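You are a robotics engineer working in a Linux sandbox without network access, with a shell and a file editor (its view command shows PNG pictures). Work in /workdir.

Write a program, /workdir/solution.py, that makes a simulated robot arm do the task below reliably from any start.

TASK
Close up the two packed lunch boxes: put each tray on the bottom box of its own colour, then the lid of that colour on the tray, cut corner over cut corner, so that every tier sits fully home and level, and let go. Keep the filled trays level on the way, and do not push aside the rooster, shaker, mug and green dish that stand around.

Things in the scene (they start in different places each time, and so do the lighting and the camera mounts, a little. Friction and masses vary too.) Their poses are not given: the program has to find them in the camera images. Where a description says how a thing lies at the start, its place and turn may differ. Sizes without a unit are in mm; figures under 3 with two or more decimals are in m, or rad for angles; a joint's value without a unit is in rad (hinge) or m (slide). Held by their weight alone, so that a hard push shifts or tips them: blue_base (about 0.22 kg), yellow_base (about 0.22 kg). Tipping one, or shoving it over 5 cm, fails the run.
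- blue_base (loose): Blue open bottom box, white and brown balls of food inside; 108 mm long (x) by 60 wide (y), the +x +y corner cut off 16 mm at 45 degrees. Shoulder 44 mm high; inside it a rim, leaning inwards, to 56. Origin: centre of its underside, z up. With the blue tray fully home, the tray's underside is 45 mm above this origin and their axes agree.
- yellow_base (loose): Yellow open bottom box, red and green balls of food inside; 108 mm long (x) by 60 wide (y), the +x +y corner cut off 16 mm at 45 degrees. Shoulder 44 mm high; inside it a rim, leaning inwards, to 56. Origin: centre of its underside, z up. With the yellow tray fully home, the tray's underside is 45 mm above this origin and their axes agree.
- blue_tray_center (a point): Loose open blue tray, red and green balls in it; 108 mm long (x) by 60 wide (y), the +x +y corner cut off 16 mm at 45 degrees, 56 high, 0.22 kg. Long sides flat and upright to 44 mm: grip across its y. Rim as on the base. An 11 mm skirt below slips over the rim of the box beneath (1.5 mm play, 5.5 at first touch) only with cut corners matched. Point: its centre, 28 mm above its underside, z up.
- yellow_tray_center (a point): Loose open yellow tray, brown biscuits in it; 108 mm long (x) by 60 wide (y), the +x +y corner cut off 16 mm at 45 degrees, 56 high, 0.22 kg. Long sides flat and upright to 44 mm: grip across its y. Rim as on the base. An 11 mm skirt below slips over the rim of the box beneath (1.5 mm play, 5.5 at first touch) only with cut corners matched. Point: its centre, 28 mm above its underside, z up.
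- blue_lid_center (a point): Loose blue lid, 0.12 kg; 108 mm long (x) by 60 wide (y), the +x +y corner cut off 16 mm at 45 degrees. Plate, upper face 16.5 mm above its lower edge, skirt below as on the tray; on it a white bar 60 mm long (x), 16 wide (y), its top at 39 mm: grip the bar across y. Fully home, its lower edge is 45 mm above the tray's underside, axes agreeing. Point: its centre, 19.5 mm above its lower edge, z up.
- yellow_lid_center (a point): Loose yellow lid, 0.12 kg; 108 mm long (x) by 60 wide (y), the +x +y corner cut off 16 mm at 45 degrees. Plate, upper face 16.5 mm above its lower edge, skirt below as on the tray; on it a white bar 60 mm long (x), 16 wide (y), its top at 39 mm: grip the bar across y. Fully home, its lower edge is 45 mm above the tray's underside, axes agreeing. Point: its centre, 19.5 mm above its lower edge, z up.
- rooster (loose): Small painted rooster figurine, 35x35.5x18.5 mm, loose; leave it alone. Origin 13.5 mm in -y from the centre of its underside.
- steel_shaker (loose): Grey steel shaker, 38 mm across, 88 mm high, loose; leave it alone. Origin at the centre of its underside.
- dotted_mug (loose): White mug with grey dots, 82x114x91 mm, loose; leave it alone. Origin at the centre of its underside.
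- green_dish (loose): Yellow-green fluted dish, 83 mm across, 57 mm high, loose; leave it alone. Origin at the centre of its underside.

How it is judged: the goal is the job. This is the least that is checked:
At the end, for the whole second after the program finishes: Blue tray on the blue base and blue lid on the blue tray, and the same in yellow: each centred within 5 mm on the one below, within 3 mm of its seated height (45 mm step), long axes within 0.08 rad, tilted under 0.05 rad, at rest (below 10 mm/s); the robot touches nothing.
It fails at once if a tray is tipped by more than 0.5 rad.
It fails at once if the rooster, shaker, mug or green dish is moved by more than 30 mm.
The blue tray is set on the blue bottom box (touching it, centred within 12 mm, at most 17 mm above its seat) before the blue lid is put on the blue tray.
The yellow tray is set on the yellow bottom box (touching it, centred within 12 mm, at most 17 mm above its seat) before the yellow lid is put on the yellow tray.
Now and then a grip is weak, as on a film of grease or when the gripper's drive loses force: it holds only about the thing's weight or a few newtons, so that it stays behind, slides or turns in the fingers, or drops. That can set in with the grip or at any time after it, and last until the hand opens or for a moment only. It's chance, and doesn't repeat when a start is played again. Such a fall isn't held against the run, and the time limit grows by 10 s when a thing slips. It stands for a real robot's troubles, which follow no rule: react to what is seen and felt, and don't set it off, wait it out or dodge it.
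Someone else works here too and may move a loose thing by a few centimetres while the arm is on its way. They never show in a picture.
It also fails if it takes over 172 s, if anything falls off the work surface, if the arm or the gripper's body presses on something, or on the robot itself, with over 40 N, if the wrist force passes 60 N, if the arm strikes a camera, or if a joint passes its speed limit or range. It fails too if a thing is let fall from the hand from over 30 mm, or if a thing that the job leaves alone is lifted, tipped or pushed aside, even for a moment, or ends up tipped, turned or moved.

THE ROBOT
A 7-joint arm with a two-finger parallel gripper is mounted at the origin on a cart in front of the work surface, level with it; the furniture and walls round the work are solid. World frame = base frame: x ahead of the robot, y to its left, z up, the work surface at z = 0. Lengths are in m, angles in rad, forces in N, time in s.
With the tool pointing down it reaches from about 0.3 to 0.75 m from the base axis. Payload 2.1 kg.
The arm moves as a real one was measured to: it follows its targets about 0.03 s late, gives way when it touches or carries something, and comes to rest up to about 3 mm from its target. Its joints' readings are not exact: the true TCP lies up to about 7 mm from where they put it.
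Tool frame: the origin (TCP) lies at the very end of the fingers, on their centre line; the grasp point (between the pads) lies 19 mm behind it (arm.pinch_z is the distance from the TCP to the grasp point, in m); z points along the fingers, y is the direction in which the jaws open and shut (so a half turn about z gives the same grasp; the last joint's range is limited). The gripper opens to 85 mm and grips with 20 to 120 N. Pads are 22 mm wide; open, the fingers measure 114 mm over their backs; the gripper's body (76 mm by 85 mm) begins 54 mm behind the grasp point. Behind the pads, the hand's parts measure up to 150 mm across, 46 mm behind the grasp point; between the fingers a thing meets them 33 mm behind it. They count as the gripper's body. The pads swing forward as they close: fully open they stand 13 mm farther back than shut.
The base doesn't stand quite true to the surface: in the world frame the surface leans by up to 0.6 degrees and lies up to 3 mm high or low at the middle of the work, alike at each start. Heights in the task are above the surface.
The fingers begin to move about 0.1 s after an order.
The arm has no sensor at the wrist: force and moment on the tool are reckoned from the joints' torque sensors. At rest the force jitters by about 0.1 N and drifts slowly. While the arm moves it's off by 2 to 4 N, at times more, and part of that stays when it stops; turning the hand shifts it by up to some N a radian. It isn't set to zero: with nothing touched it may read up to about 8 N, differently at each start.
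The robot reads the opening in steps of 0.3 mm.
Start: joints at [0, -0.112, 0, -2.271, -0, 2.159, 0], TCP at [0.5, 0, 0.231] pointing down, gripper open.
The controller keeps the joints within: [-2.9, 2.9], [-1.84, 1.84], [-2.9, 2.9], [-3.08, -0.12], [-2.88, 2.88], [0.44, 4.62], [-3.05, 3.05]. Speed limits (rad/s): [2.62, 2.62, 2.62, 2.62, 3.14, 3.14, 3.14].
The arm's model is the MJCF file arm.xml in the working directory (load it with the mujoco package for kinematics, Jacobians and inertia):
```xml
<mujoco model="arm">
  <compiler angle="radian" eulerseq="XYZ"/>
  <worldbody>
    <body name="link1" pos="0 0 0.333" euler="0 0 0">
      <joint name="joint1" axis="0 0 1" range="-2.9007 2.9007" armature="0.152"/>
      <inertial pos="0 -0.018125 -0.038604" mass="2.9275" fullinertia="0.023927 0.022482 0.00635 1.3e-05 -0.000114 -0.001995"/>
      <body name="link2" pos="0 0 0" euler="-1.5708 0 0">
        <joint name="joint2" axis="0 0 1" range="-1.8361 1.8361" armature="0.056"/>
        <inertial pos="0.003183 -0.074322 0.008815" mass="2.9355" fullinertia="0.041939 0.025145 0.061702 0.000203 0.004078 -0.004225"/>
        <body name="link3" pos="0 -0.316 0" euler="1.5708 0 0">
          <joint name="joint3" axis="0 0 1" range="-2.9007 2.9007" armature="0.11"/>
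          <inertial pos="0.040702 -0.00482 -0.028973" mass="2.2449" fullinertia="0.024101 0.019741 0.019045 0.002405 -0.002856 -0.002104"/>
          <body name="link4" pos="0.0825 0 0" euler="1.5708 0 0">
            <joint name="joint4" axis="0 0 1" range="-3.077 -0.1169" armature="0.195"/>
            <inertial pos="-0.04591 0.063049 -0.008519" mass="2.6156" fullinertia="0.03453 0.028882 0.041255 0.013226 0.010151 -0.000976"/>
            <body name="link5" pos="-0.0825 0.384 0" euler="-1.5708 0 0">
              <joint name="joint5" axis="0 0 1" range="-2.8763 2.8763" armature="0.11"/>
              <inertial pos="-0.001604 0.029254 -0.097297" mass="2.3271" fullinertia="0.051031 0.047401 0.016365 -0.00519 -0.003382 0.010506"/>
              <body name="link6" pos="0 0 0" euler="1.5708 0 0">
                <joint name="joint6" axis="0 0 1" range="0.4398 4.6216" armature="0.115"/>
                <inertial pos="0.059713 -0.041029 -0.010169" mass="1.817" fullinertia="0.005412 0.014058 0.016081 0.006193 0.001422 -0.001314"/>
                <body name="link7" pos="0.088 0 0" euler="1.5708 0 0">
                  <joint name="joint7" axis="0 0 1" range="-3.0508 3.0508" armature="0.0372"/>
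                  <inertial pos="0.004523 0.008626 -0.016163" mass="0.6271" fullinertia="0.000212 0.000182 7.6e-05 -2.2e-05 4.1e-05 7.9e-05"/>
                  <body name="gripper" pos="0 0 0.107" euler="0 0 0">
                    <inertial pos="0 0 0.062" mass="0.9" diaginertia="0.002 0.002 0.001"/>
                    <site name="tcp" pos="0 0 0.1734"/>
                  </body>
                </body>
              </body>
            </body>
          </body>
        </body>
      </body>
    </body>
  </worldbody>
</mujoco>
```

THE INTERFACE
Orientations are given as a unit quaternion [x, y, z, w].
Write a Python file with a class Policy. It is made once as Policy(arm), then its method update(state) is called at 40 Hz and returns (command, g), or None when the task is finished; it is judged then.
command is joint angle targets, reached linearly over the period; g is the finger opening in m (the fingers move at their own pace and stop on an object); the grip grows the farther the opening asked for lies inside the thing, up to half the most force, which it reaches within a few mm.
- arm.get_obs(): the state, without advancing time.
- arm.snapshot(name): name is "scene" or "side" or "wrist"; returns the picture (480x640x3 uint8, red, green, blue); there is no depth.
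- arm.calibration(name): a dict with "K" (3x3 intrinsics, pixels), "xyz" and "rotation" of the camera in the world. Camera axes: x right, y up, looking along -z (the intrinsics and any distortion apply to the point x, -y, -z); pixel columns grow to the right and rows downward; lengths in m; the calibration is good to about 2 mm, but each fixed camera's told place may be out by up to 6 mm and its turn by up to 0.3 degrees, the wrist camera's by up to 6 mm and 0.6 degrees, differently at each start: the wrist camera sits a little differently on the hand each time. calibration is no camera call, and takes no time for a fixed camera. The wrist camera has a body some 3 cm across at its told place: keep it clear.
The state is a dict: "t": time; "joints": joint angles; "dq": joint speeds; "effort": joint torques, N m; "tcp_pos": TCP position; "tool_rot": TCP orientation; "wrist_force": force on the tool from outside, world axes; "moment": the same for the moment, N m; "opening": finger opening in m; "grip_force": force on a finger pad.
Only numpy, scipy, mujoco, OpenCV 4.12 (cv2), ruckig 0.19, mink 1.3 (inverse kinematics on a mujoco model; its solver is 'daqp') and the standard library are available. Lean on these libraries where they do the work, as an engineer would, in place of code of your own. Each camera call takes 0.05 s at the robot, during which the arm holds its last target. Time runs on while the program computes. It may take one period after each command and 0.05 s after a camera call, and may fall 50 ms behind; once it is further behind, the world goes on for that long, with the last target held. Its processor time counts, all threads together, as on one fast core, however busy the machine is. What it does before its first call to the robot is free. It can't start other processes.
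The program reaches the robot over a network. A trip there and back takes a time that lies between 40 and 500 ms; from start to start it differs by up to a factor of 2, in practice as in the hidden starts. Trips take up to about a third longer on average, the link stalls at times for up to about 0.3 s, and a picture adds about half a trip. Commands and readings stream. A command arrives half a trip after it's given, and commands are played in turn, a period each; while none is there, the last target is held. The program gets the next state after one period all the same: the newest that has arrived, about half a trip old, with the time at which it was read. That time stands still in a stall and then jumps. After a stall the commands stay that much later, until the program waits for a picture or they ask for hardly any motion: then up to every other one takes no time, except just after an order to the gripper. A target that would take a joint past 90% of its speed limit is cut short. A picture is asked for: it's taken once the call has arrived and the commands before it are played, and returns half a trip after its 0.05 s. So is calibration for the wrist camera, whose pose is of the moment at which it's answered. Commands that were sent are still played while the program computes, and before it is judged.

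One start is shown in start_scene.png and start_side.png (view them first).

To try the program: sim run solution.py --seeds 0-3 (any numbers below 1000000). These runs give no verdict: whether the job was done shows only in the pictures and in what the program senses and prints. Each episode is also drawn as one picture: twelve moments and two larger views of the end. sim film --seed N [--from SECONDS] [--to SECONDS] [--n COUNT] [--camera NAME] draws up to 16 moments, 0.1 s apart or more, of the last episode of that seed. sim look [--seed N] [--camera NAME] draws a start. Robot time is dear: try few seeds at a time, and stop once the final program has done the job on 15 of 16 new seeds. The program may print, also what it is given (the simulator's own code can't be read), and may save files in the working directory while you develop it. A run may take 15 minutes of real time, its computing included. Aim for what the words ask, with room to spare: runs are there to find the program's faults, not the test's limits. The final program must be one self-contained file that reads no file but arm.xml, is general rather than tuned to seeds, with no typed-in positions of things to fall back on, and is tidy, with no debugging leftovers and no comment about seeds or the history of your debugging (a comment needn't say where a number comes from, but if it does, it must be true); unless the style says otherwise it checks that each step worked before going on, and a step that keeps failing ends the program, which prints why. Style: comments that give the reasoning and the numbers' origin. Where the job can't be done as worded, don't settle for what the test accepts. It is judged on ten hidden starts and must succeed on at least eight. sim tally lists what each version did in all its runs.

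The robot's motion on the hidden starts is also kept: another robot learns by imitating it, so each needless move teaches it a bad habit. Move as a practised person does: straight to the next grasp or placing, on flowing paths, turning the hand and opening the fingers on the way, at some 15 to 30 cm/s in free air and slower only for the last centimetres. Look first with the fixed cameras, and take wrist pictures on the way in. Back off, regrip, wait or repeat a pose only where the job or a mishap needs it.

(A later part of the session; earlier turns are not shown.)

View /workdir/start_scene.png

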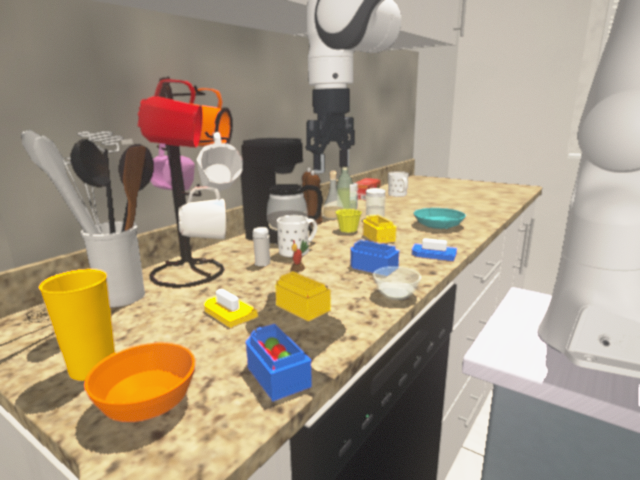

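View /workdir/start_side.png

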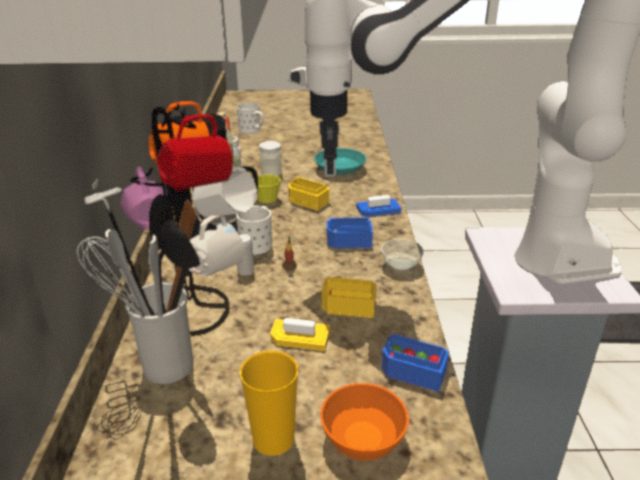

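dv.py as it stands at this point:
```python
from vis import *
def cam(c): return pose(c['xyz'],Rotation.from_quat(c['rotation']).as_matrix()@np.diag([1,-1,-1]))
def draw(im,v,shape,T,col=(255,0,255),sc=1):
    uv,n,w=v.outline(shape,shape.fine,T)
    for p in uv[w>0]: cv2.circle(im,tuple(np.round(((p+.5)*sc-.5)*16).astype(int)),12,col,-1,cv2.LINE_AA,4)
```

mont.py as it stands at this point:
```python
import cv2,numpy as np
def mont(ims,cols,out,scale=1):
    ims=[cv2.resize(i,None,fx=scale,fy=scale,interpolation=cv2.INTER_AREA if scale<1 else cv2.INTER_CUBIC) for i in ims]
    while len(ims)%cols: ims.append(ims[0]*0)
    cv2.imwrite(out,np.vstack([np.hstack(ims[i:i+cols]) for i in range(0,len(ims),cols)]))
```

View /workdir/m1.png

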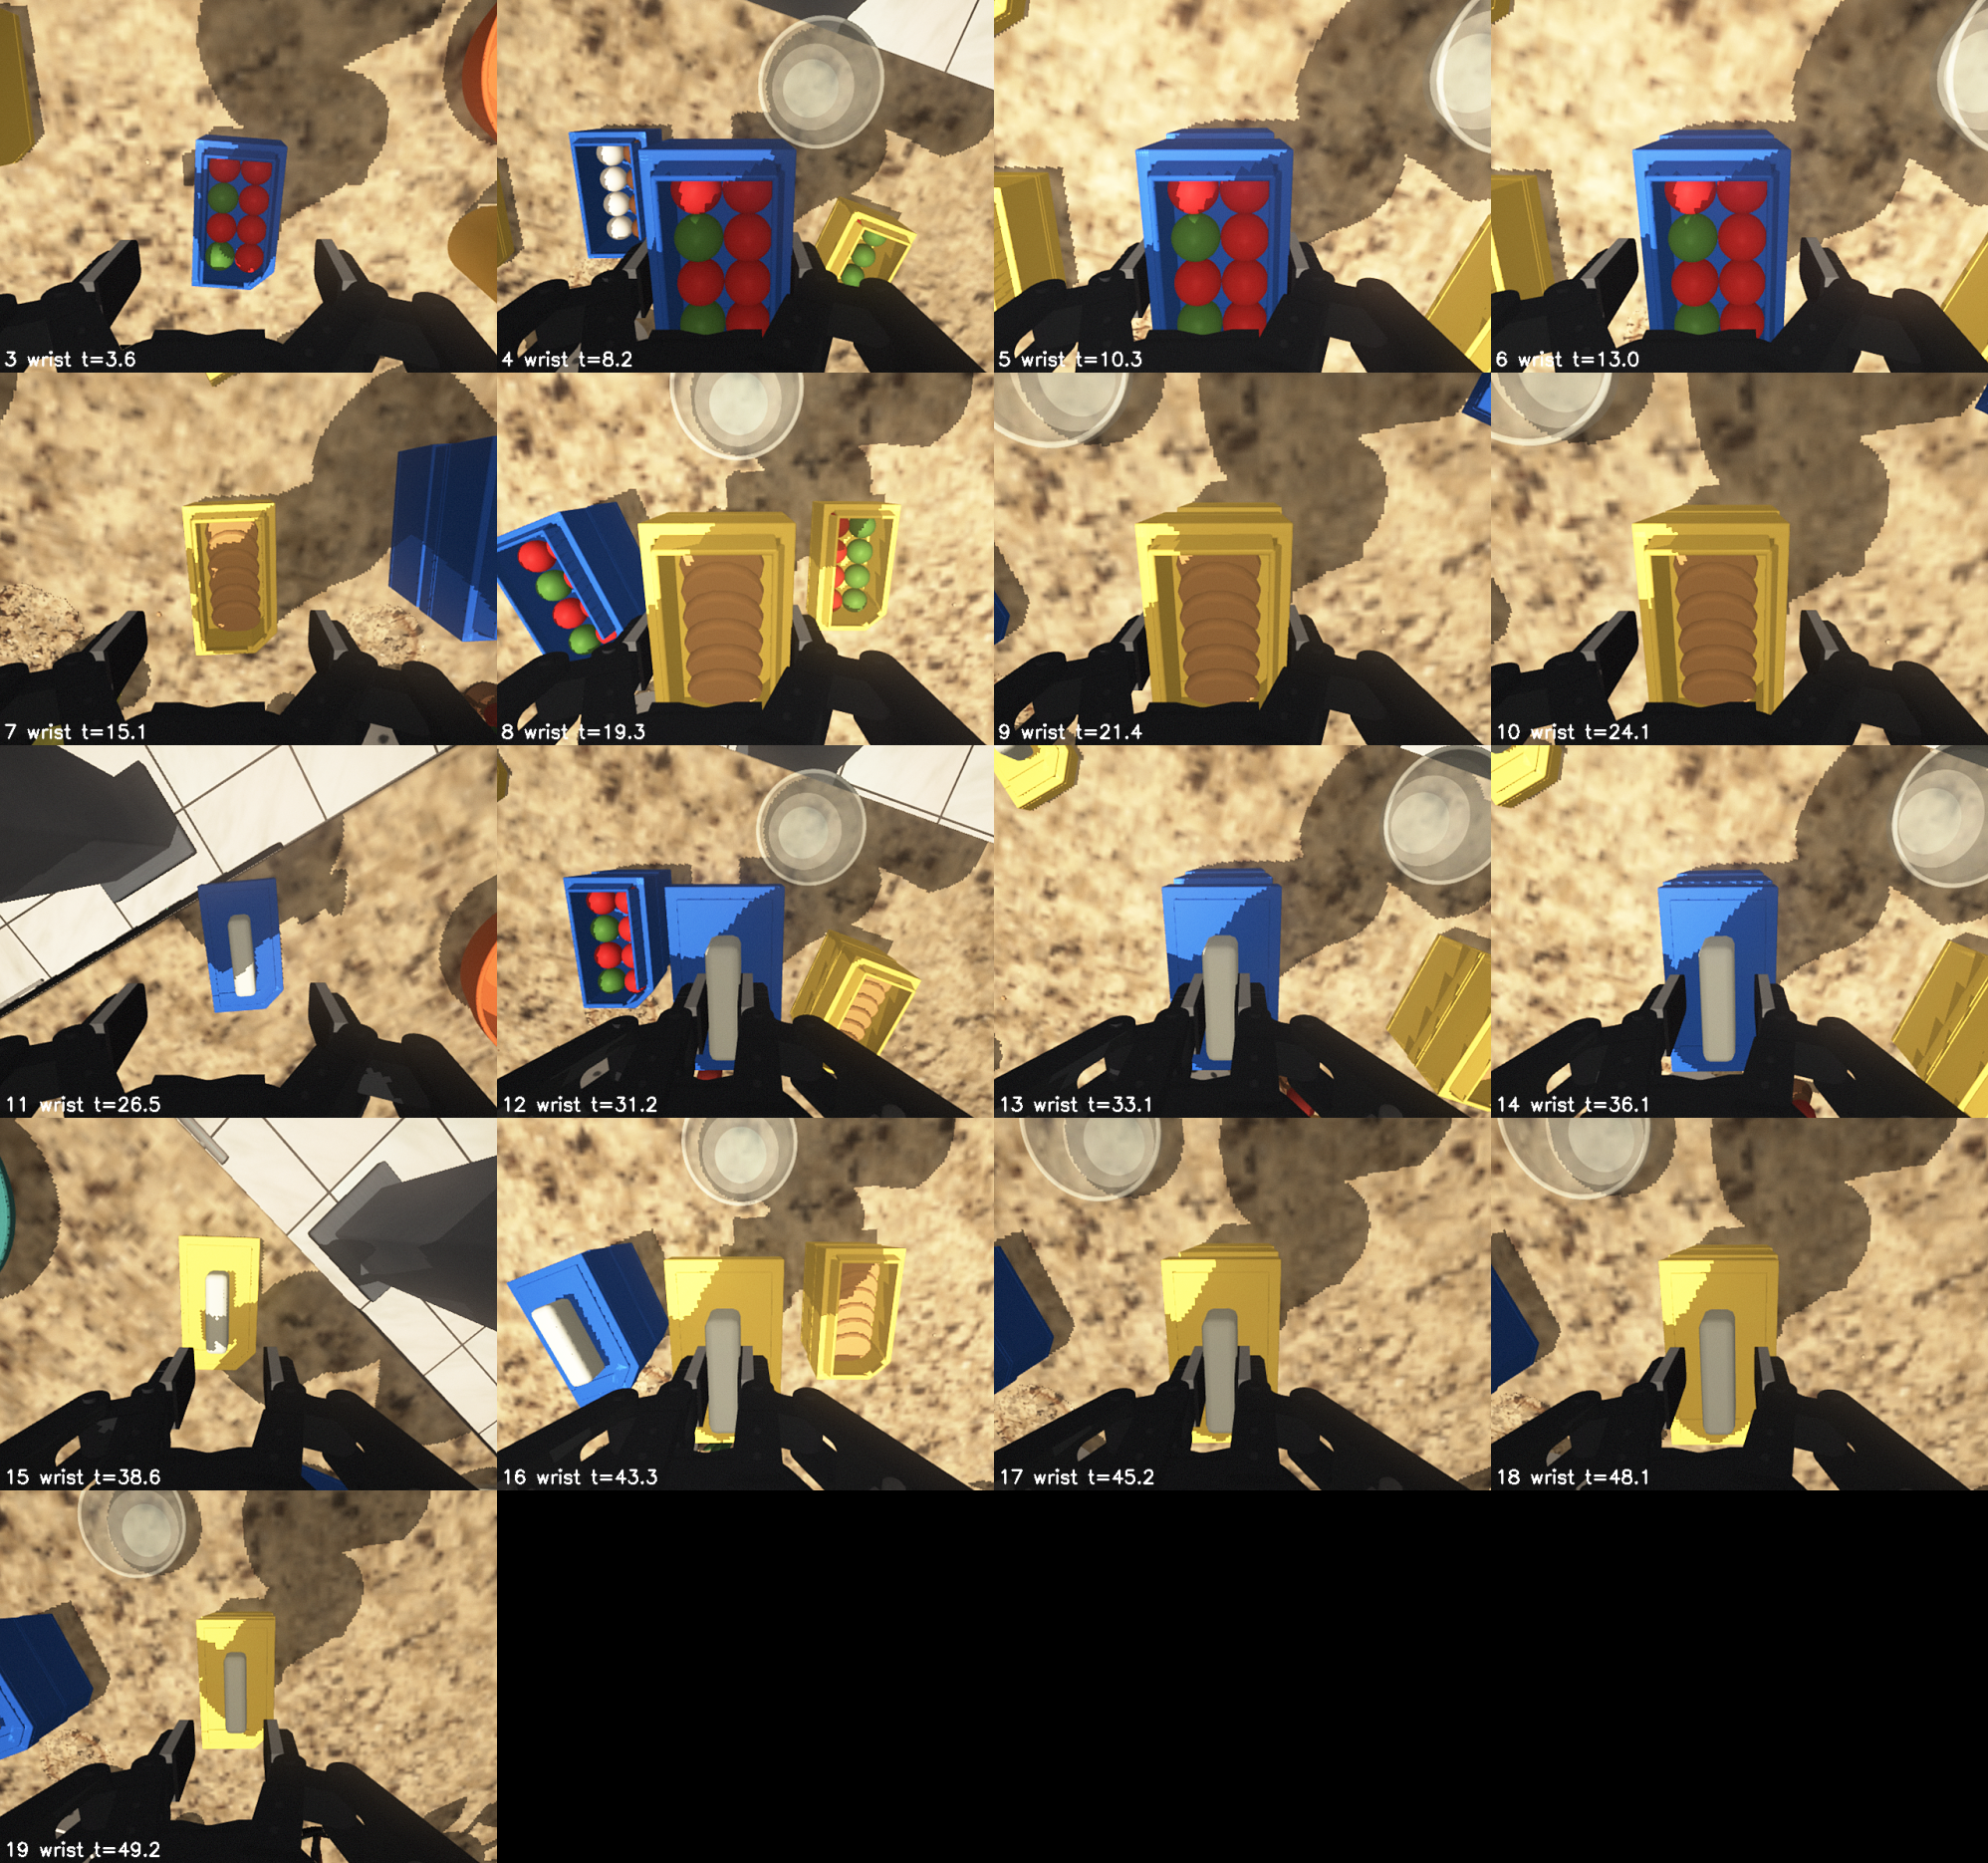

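```bash
cd /workdir; cat vis.py ctl.py > lib1.py; cat > t7.py <<'E'
from lib1 import *
from dv import draw
import pickle,glob
from mont import mont
np.set_printoptions(precision=2,suppress=True,linewidth=200)
L=pickle.load(open(sorted(glob.glob('data/r*'))[0],'rb'))
P=Policy.__new__(Policy); P.K=L['cal']['wrist']['K']; P.mount=L['mount']
ims=[]
for i,S,col,z in ((3,BOX,'blue',-.096),(7,BOX,'yellow',-.095),(4,BOX,'blue',-.012),(8,BOX,'yellow',-.012),(12,LID,'blue',-.021),(16,LID,'yellow',-.021)):
    n,im,o,k=L['pics'][i]; P.state=o; v=P.make_view(im); hand=hand_pose(o)
    T0=hand@pose([0,0,z])
    if i in (3,7): T0=locate(v,S,col,T0)[0]
    for sp in ([.01,.005,.01,.01,.01,.03],[.01,.005,.01,.05,.1,.03],[.01,.005,.01,.01,.001,.03]):
        H,q,c=v.fit(S,col,T0,sp); uv,nr,off,f,J,w=v.dbg
        print(i,to_vector(np.linalg.inv(hand)@H,0)*1000,round(q,2),np.std(off[f]).round(2), np.sqrt(np.diag(np.linalg.inv(J.T*w@J+np.diag(np.array(sp)**-2.))))*1000)
    big=cv2.resize(im[...,::-1],None,fx=3,fy=3,interpolation=cv2.INTER_CUBIC)
    for p,nn,oo,ff in zip(uv,nr,off,f):
        a=(p+.5)*3; cv2.circle(big,tuple(a.astype(int)),2,(255,0,255) if ff else (0,0,0),-1)
        if ff: cv2.line(big,tuple(a.astype(int)),tuple((a+nn*oo*30).astype(int)),(0,0,255),1)
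    ims.append(big[450:1350,500:1250])
mont(ims,3,'m1.png',.9)
E
python t7.py
```

View /workdir/m1.png

```text
   locate [array([1., 1.]), array([0.84, 0.84])]
3 [  5.96   1.04 -95.23 -76.   -10.17  -2.44] 1.0 0.22 [0.13 0.24 0.24 6.31 5.33 2.18]
3 [  6.     1.   -95.22 -75.85 -13.14  -3.41] 1.0 0.21 [0.14 0.3  0.24 8.04 6.24 2.18]
3 [  5.88   1.06 -95.28 -76.25  -3.74  -1.89] 1.0 0.25 [0.1  0.24 0.25 6.31 0.99 2.22]
   locate [array([1., 1.]), array([0.82, 0.82])]
7 [ -1.13  -1.51 -94.64  35.52   0.73  -4.1 ] 1.0 0.45 [0.13 0.27 0.28 6.98 6.38 2.51]
7 [ -1.11  -1.82 -94.61  35.61  -0.13 -12.42] 1.0 0.45 [0.14 0.36 0.27 9.28 7.96 2.54]
7 [ -1.13  -1.53 -94.6   35.55   1.11  -4.61] 0.99 0.46 [0.11 0.27 0.28 6.94 0.99 2.38]
4 [ -2.19  -0.32  -8.45   5.86 -10.55  10.49] 0.84 0.48 [0.09 0.28 0.3  6.58 5.14 4.4 ]
4 [ -2.15  -0.01  -8.2    4.07 -14.49  21.81] 0.83 0.36 [0.09 0.31 0.33 7.78 6.05 4.35]
4 [-2.25 -0.23 -8.8   7.4  -0.21 10.93] 0.84 0.6 [0.09 0.29 0.27 6.8  0.99 4.63]
8 [ -1.16  -0.3  -14.44   2.66  -5.82  -4.43] 1.0 0.35 [0.08 0.23 0.27 6.43 4.25 2.86]
8 [ -1.13  -0.46 -14.41   3.47  -8.29  -9.68] 0.98 0.33 [0.09 0.27 0.28 8.16 4.77 2.94]
8 [ -1.22  -0.29 -14.58   1.79  -0.16  -3.49] 0.98 0.42 [0.07 0.23 0.27 6.49 0.98 2.86]
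12 [ -0.54  -0.   -23.06   5.02  -5.65  -0.31] 0.79 0.21 [0.12 0.15 0.39 9.5  7.48 3.31]
12 [ -0.47  -0.08 -23.37   4.03 -13.49  -7.3 ] 0.78 0.24 [ 0.14  0.33  0.57 27.09 12.03  3.7 ]
12 [ -0.59  -0.01 -22.86   5.54  -0.08   0.09] 0.79 0.24 [0.11 0.15 0.32 9.47 1.   3.2 ]
16 [ -0.49  -0.27 -22.89   6.56  -3.85  -1.36] 1.0 0.26 [0.09 0.14 0.26 9.44 5.17 2.91]
16 [ -0.46  -0.4  -23.02   6.43  -6.25 -12.06] 1.0 0.25 [ 0.09  0.3   0.33 25.15  6.05  2.96]
16 [ -0.5   -0.25 -22.83   6.69  -0.11  -0.62] 1.0 0.28 [0.09 0.14 0.26 9.41 0.99 2.96]
```

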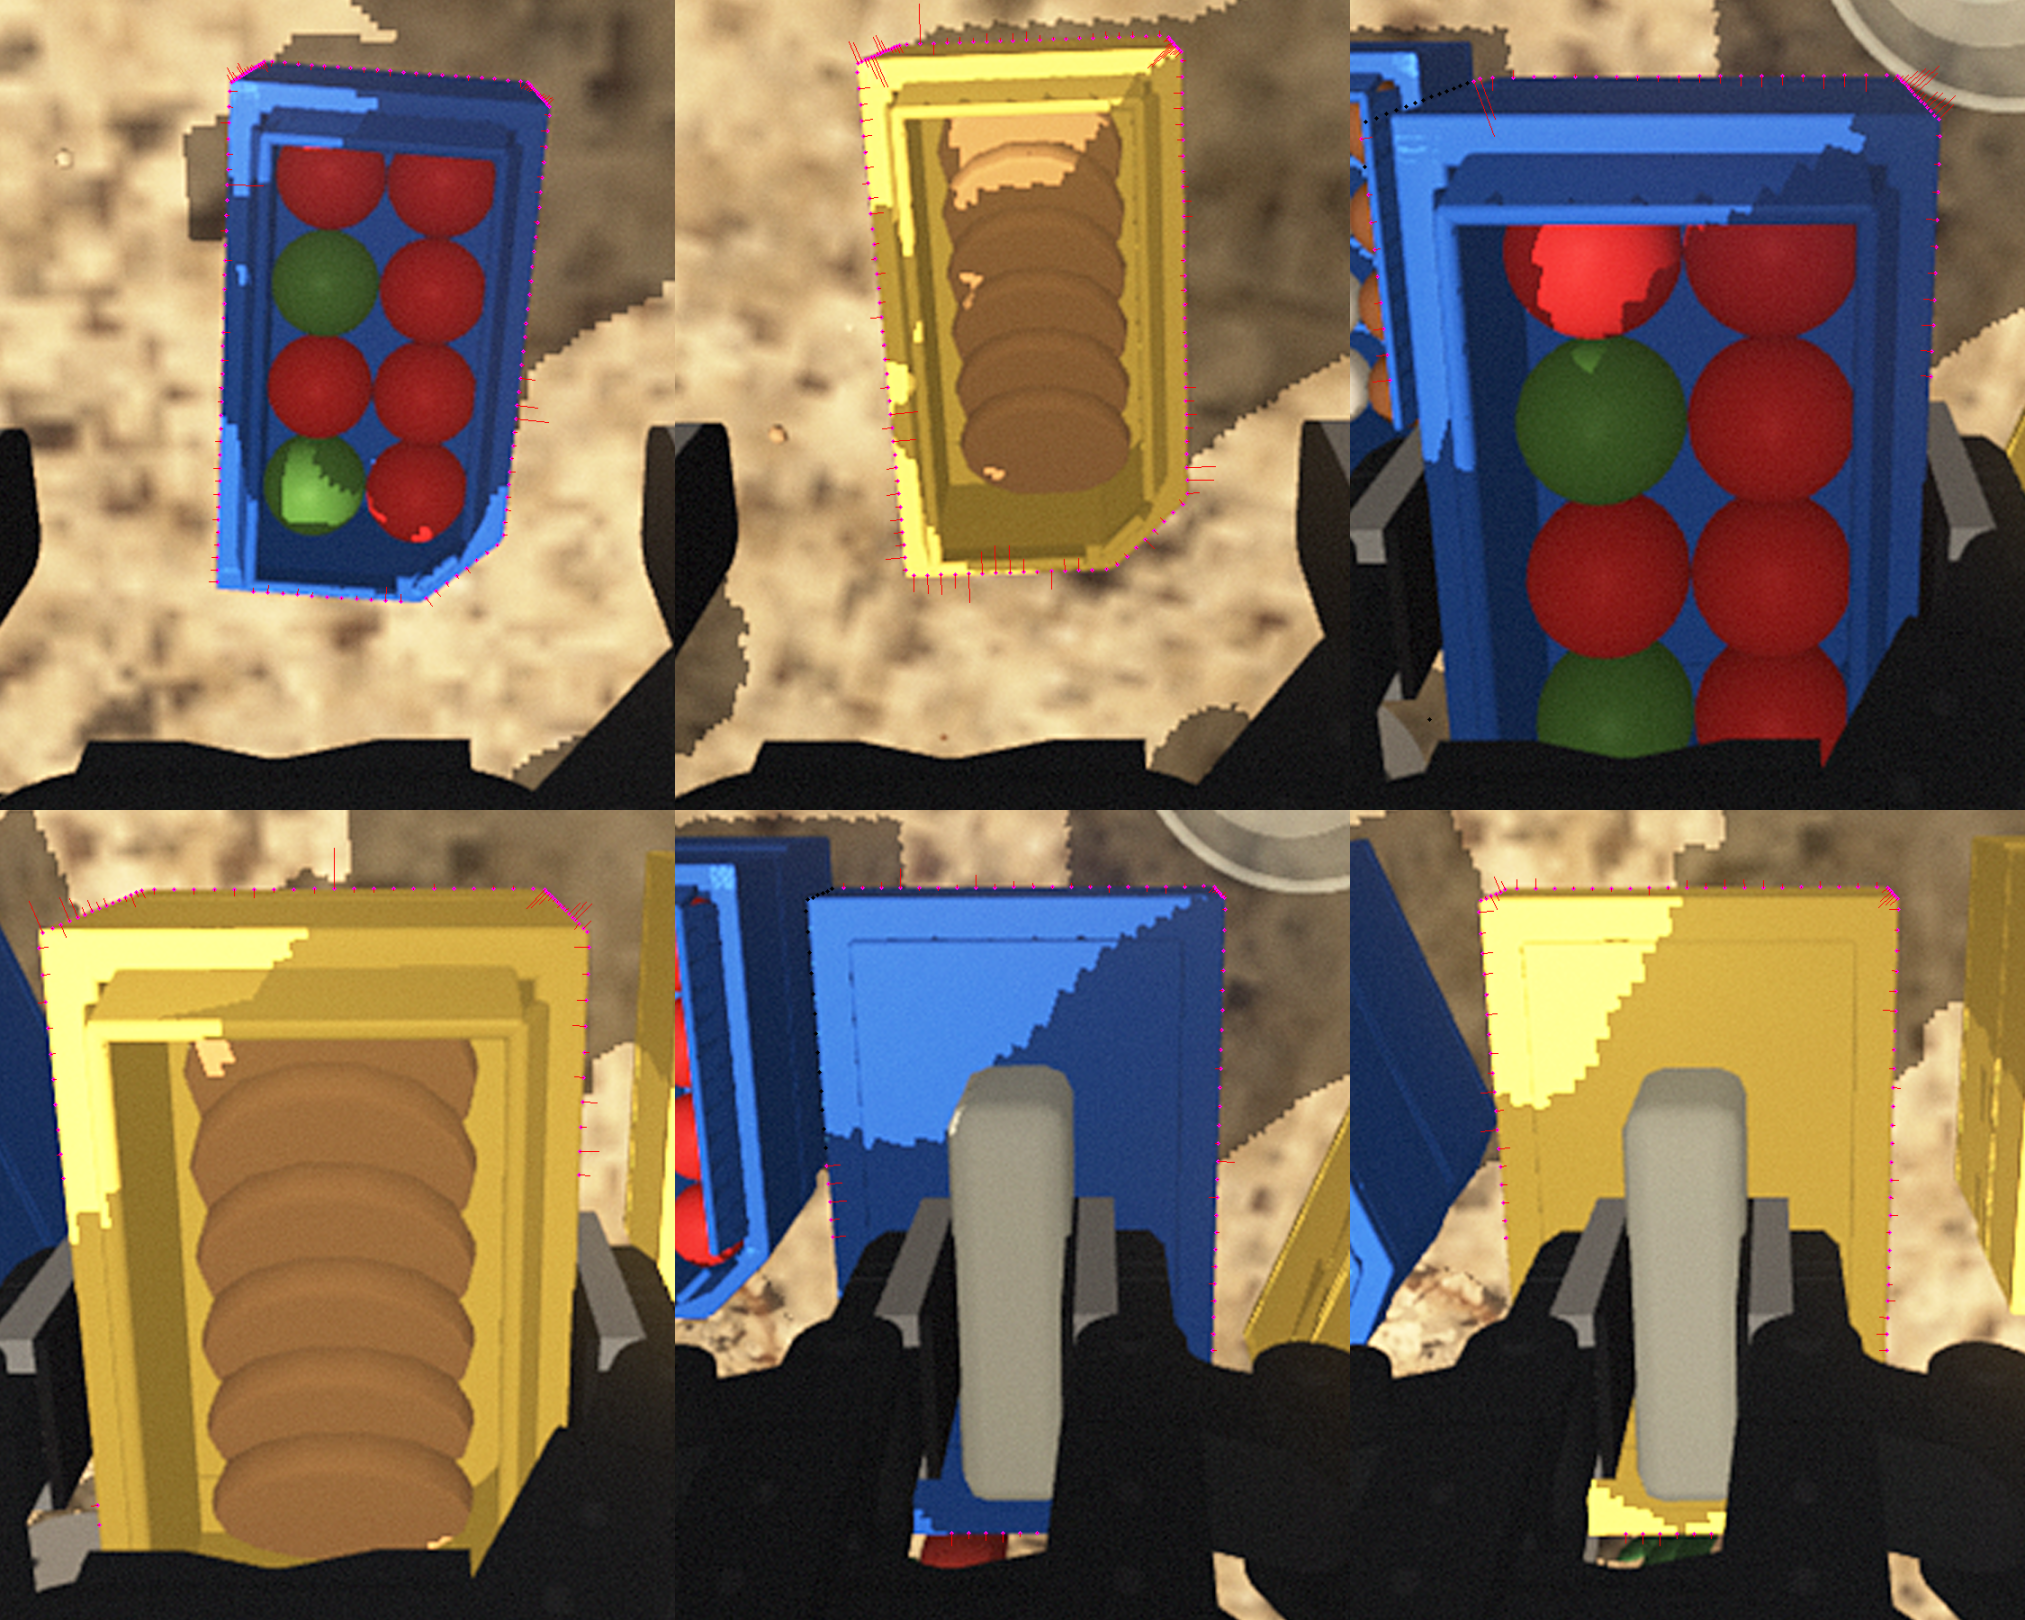

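```bash
cd /workdir; cat > t8.py <<'E'
import pickle,glob,numpy as np
from scipy import signal,optimize
np.set_printoptions(precision=2,suppress=True,linewidth=200)
L=pickle.load(open(sorted(glob.glob('data/r*'))[0],'rb'))
S=L['steps']; ks=[p[3] for p in L['pics']][2:]
def simu(u,w,z,lag):
    t=np.arange(len(u))*.025; tt=np.arange(0,t[-1],.005); uu=np.interp(tt,t,u-u[0])
    return tt,signal.lsim(([2*z*w-lag*w*w,w*w],[1,2*z*w,w*w]),uu,tt)[1]+u[0]
for a,b in zip(ks,ks[1:]):
    if b-a<150: continue
    t=np.array([s[0]['t'] for s in S[a+1:b]]); 
    for ax in (1,2):
        u=np.array([s[1][ax] for s in S[a:b]]); y=np.array([s[0]['tcp_pos'][ax] for s in S[a+1:b]])
        def r(x):
            tt,yy=simu(u,x[0],x[1],.03); return (np.interp(t-t[0]-x[2],tt,yy)+x[3]-y)*1000
        o=optimize.least_squares(r,[15,.5,.2,0],x_scale=[5,.2,.05,.001]); print(a,ax,o.x,o.fun.std())
for k1,k2 in ((14,6),(14,10),(16,8),(12,12),(16,12),(18,6)):
    u=np.r_[np.zeros(5),np.arange(30)*.25*25,]; u=np.r_[u,np.full(k1+k2-2,u[-1])]; n=len(u)
    u=signal.lfilter(np.convolve(np.ones(k1)/k1,np.ones(k2)/k2),1,np.r_[u,np.full(20,u[-1])])
    for w,z in ((14,.5),(18,.5)):
        tt,y=simu(u,w,z,.03); print(k1,k2,w,np.interp((n-1)*.025+np.array([0,.05,.1,.15,.2,.3]),tt,y)-u[-1],(y.max()-u[-1]).round(1))
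E
python t8.py
```

```text
70 1 [18.45  0.09  0.2  -0.  ] 0.5142998946655638
70 2 [15.89  0.29  0.2  -0.  ] 1.0193920975516058
471 1 [16.01  0.16  0.21 -0.  ] 0.39011223430464637
471 2 [24.08  0.2   0.22 -0.  ] 1.674486023198669
876 1 [17.74  0.16  0.2  -0.  ] 1.2947255967249731
876 2 [17.58  0.28  0.23  0.  ] 3.5524383135934317
1307 1 [18.79  0.26  0.27 -0.  ] 1.1912548260615845
1307 2 [2228.99   74.69    0.23   -0.  ] 3.5784806400985696
14 6 14 [ 2.25  1.73  0.88  0.16 -0.25 -0.3 ] 2.3
14 6 18 [ 1.02  0.74  0.26 -0.07 -0.17 -0.04] 1.0
14 10 14 [ 1.52  0.97  0.37 -0.05 -0.25 -0.18] 1.7
14 10 18 [ 0.62  0.37  0.09 -0.07 -0.1  -0.02] 0.6
16 8 14 [ 1.57  1.09  0.48  0.02 -0.22 -0.2 ] 1.6
16 8 18 [ 0.7   0.46  0.13 -0.07 -0.11 -0.02] 0.7
12 12 14 [ 1.5   0.93  0.33 -0.08 -0.25 -0.17] 1.7
12 12 18 [ 0.58  0.34  0.07 -0.07 -0.1  -0.01] 0.6
16 12 14 [ 1.01  0.62  0.22 -0.05 -0.17 -0.11] 1.1
16 12 18 [ 0.41  0.26  0.06 -0.05 -0.07 -0.01] 0.4
18 6 14 [ 1.6   1.26  0.66  0.14 -0.16 -0.22] 1.6
18 6 18 [ 0.79  0.59  0.22 -0.04 -0.13 -0.04] 0.8
```

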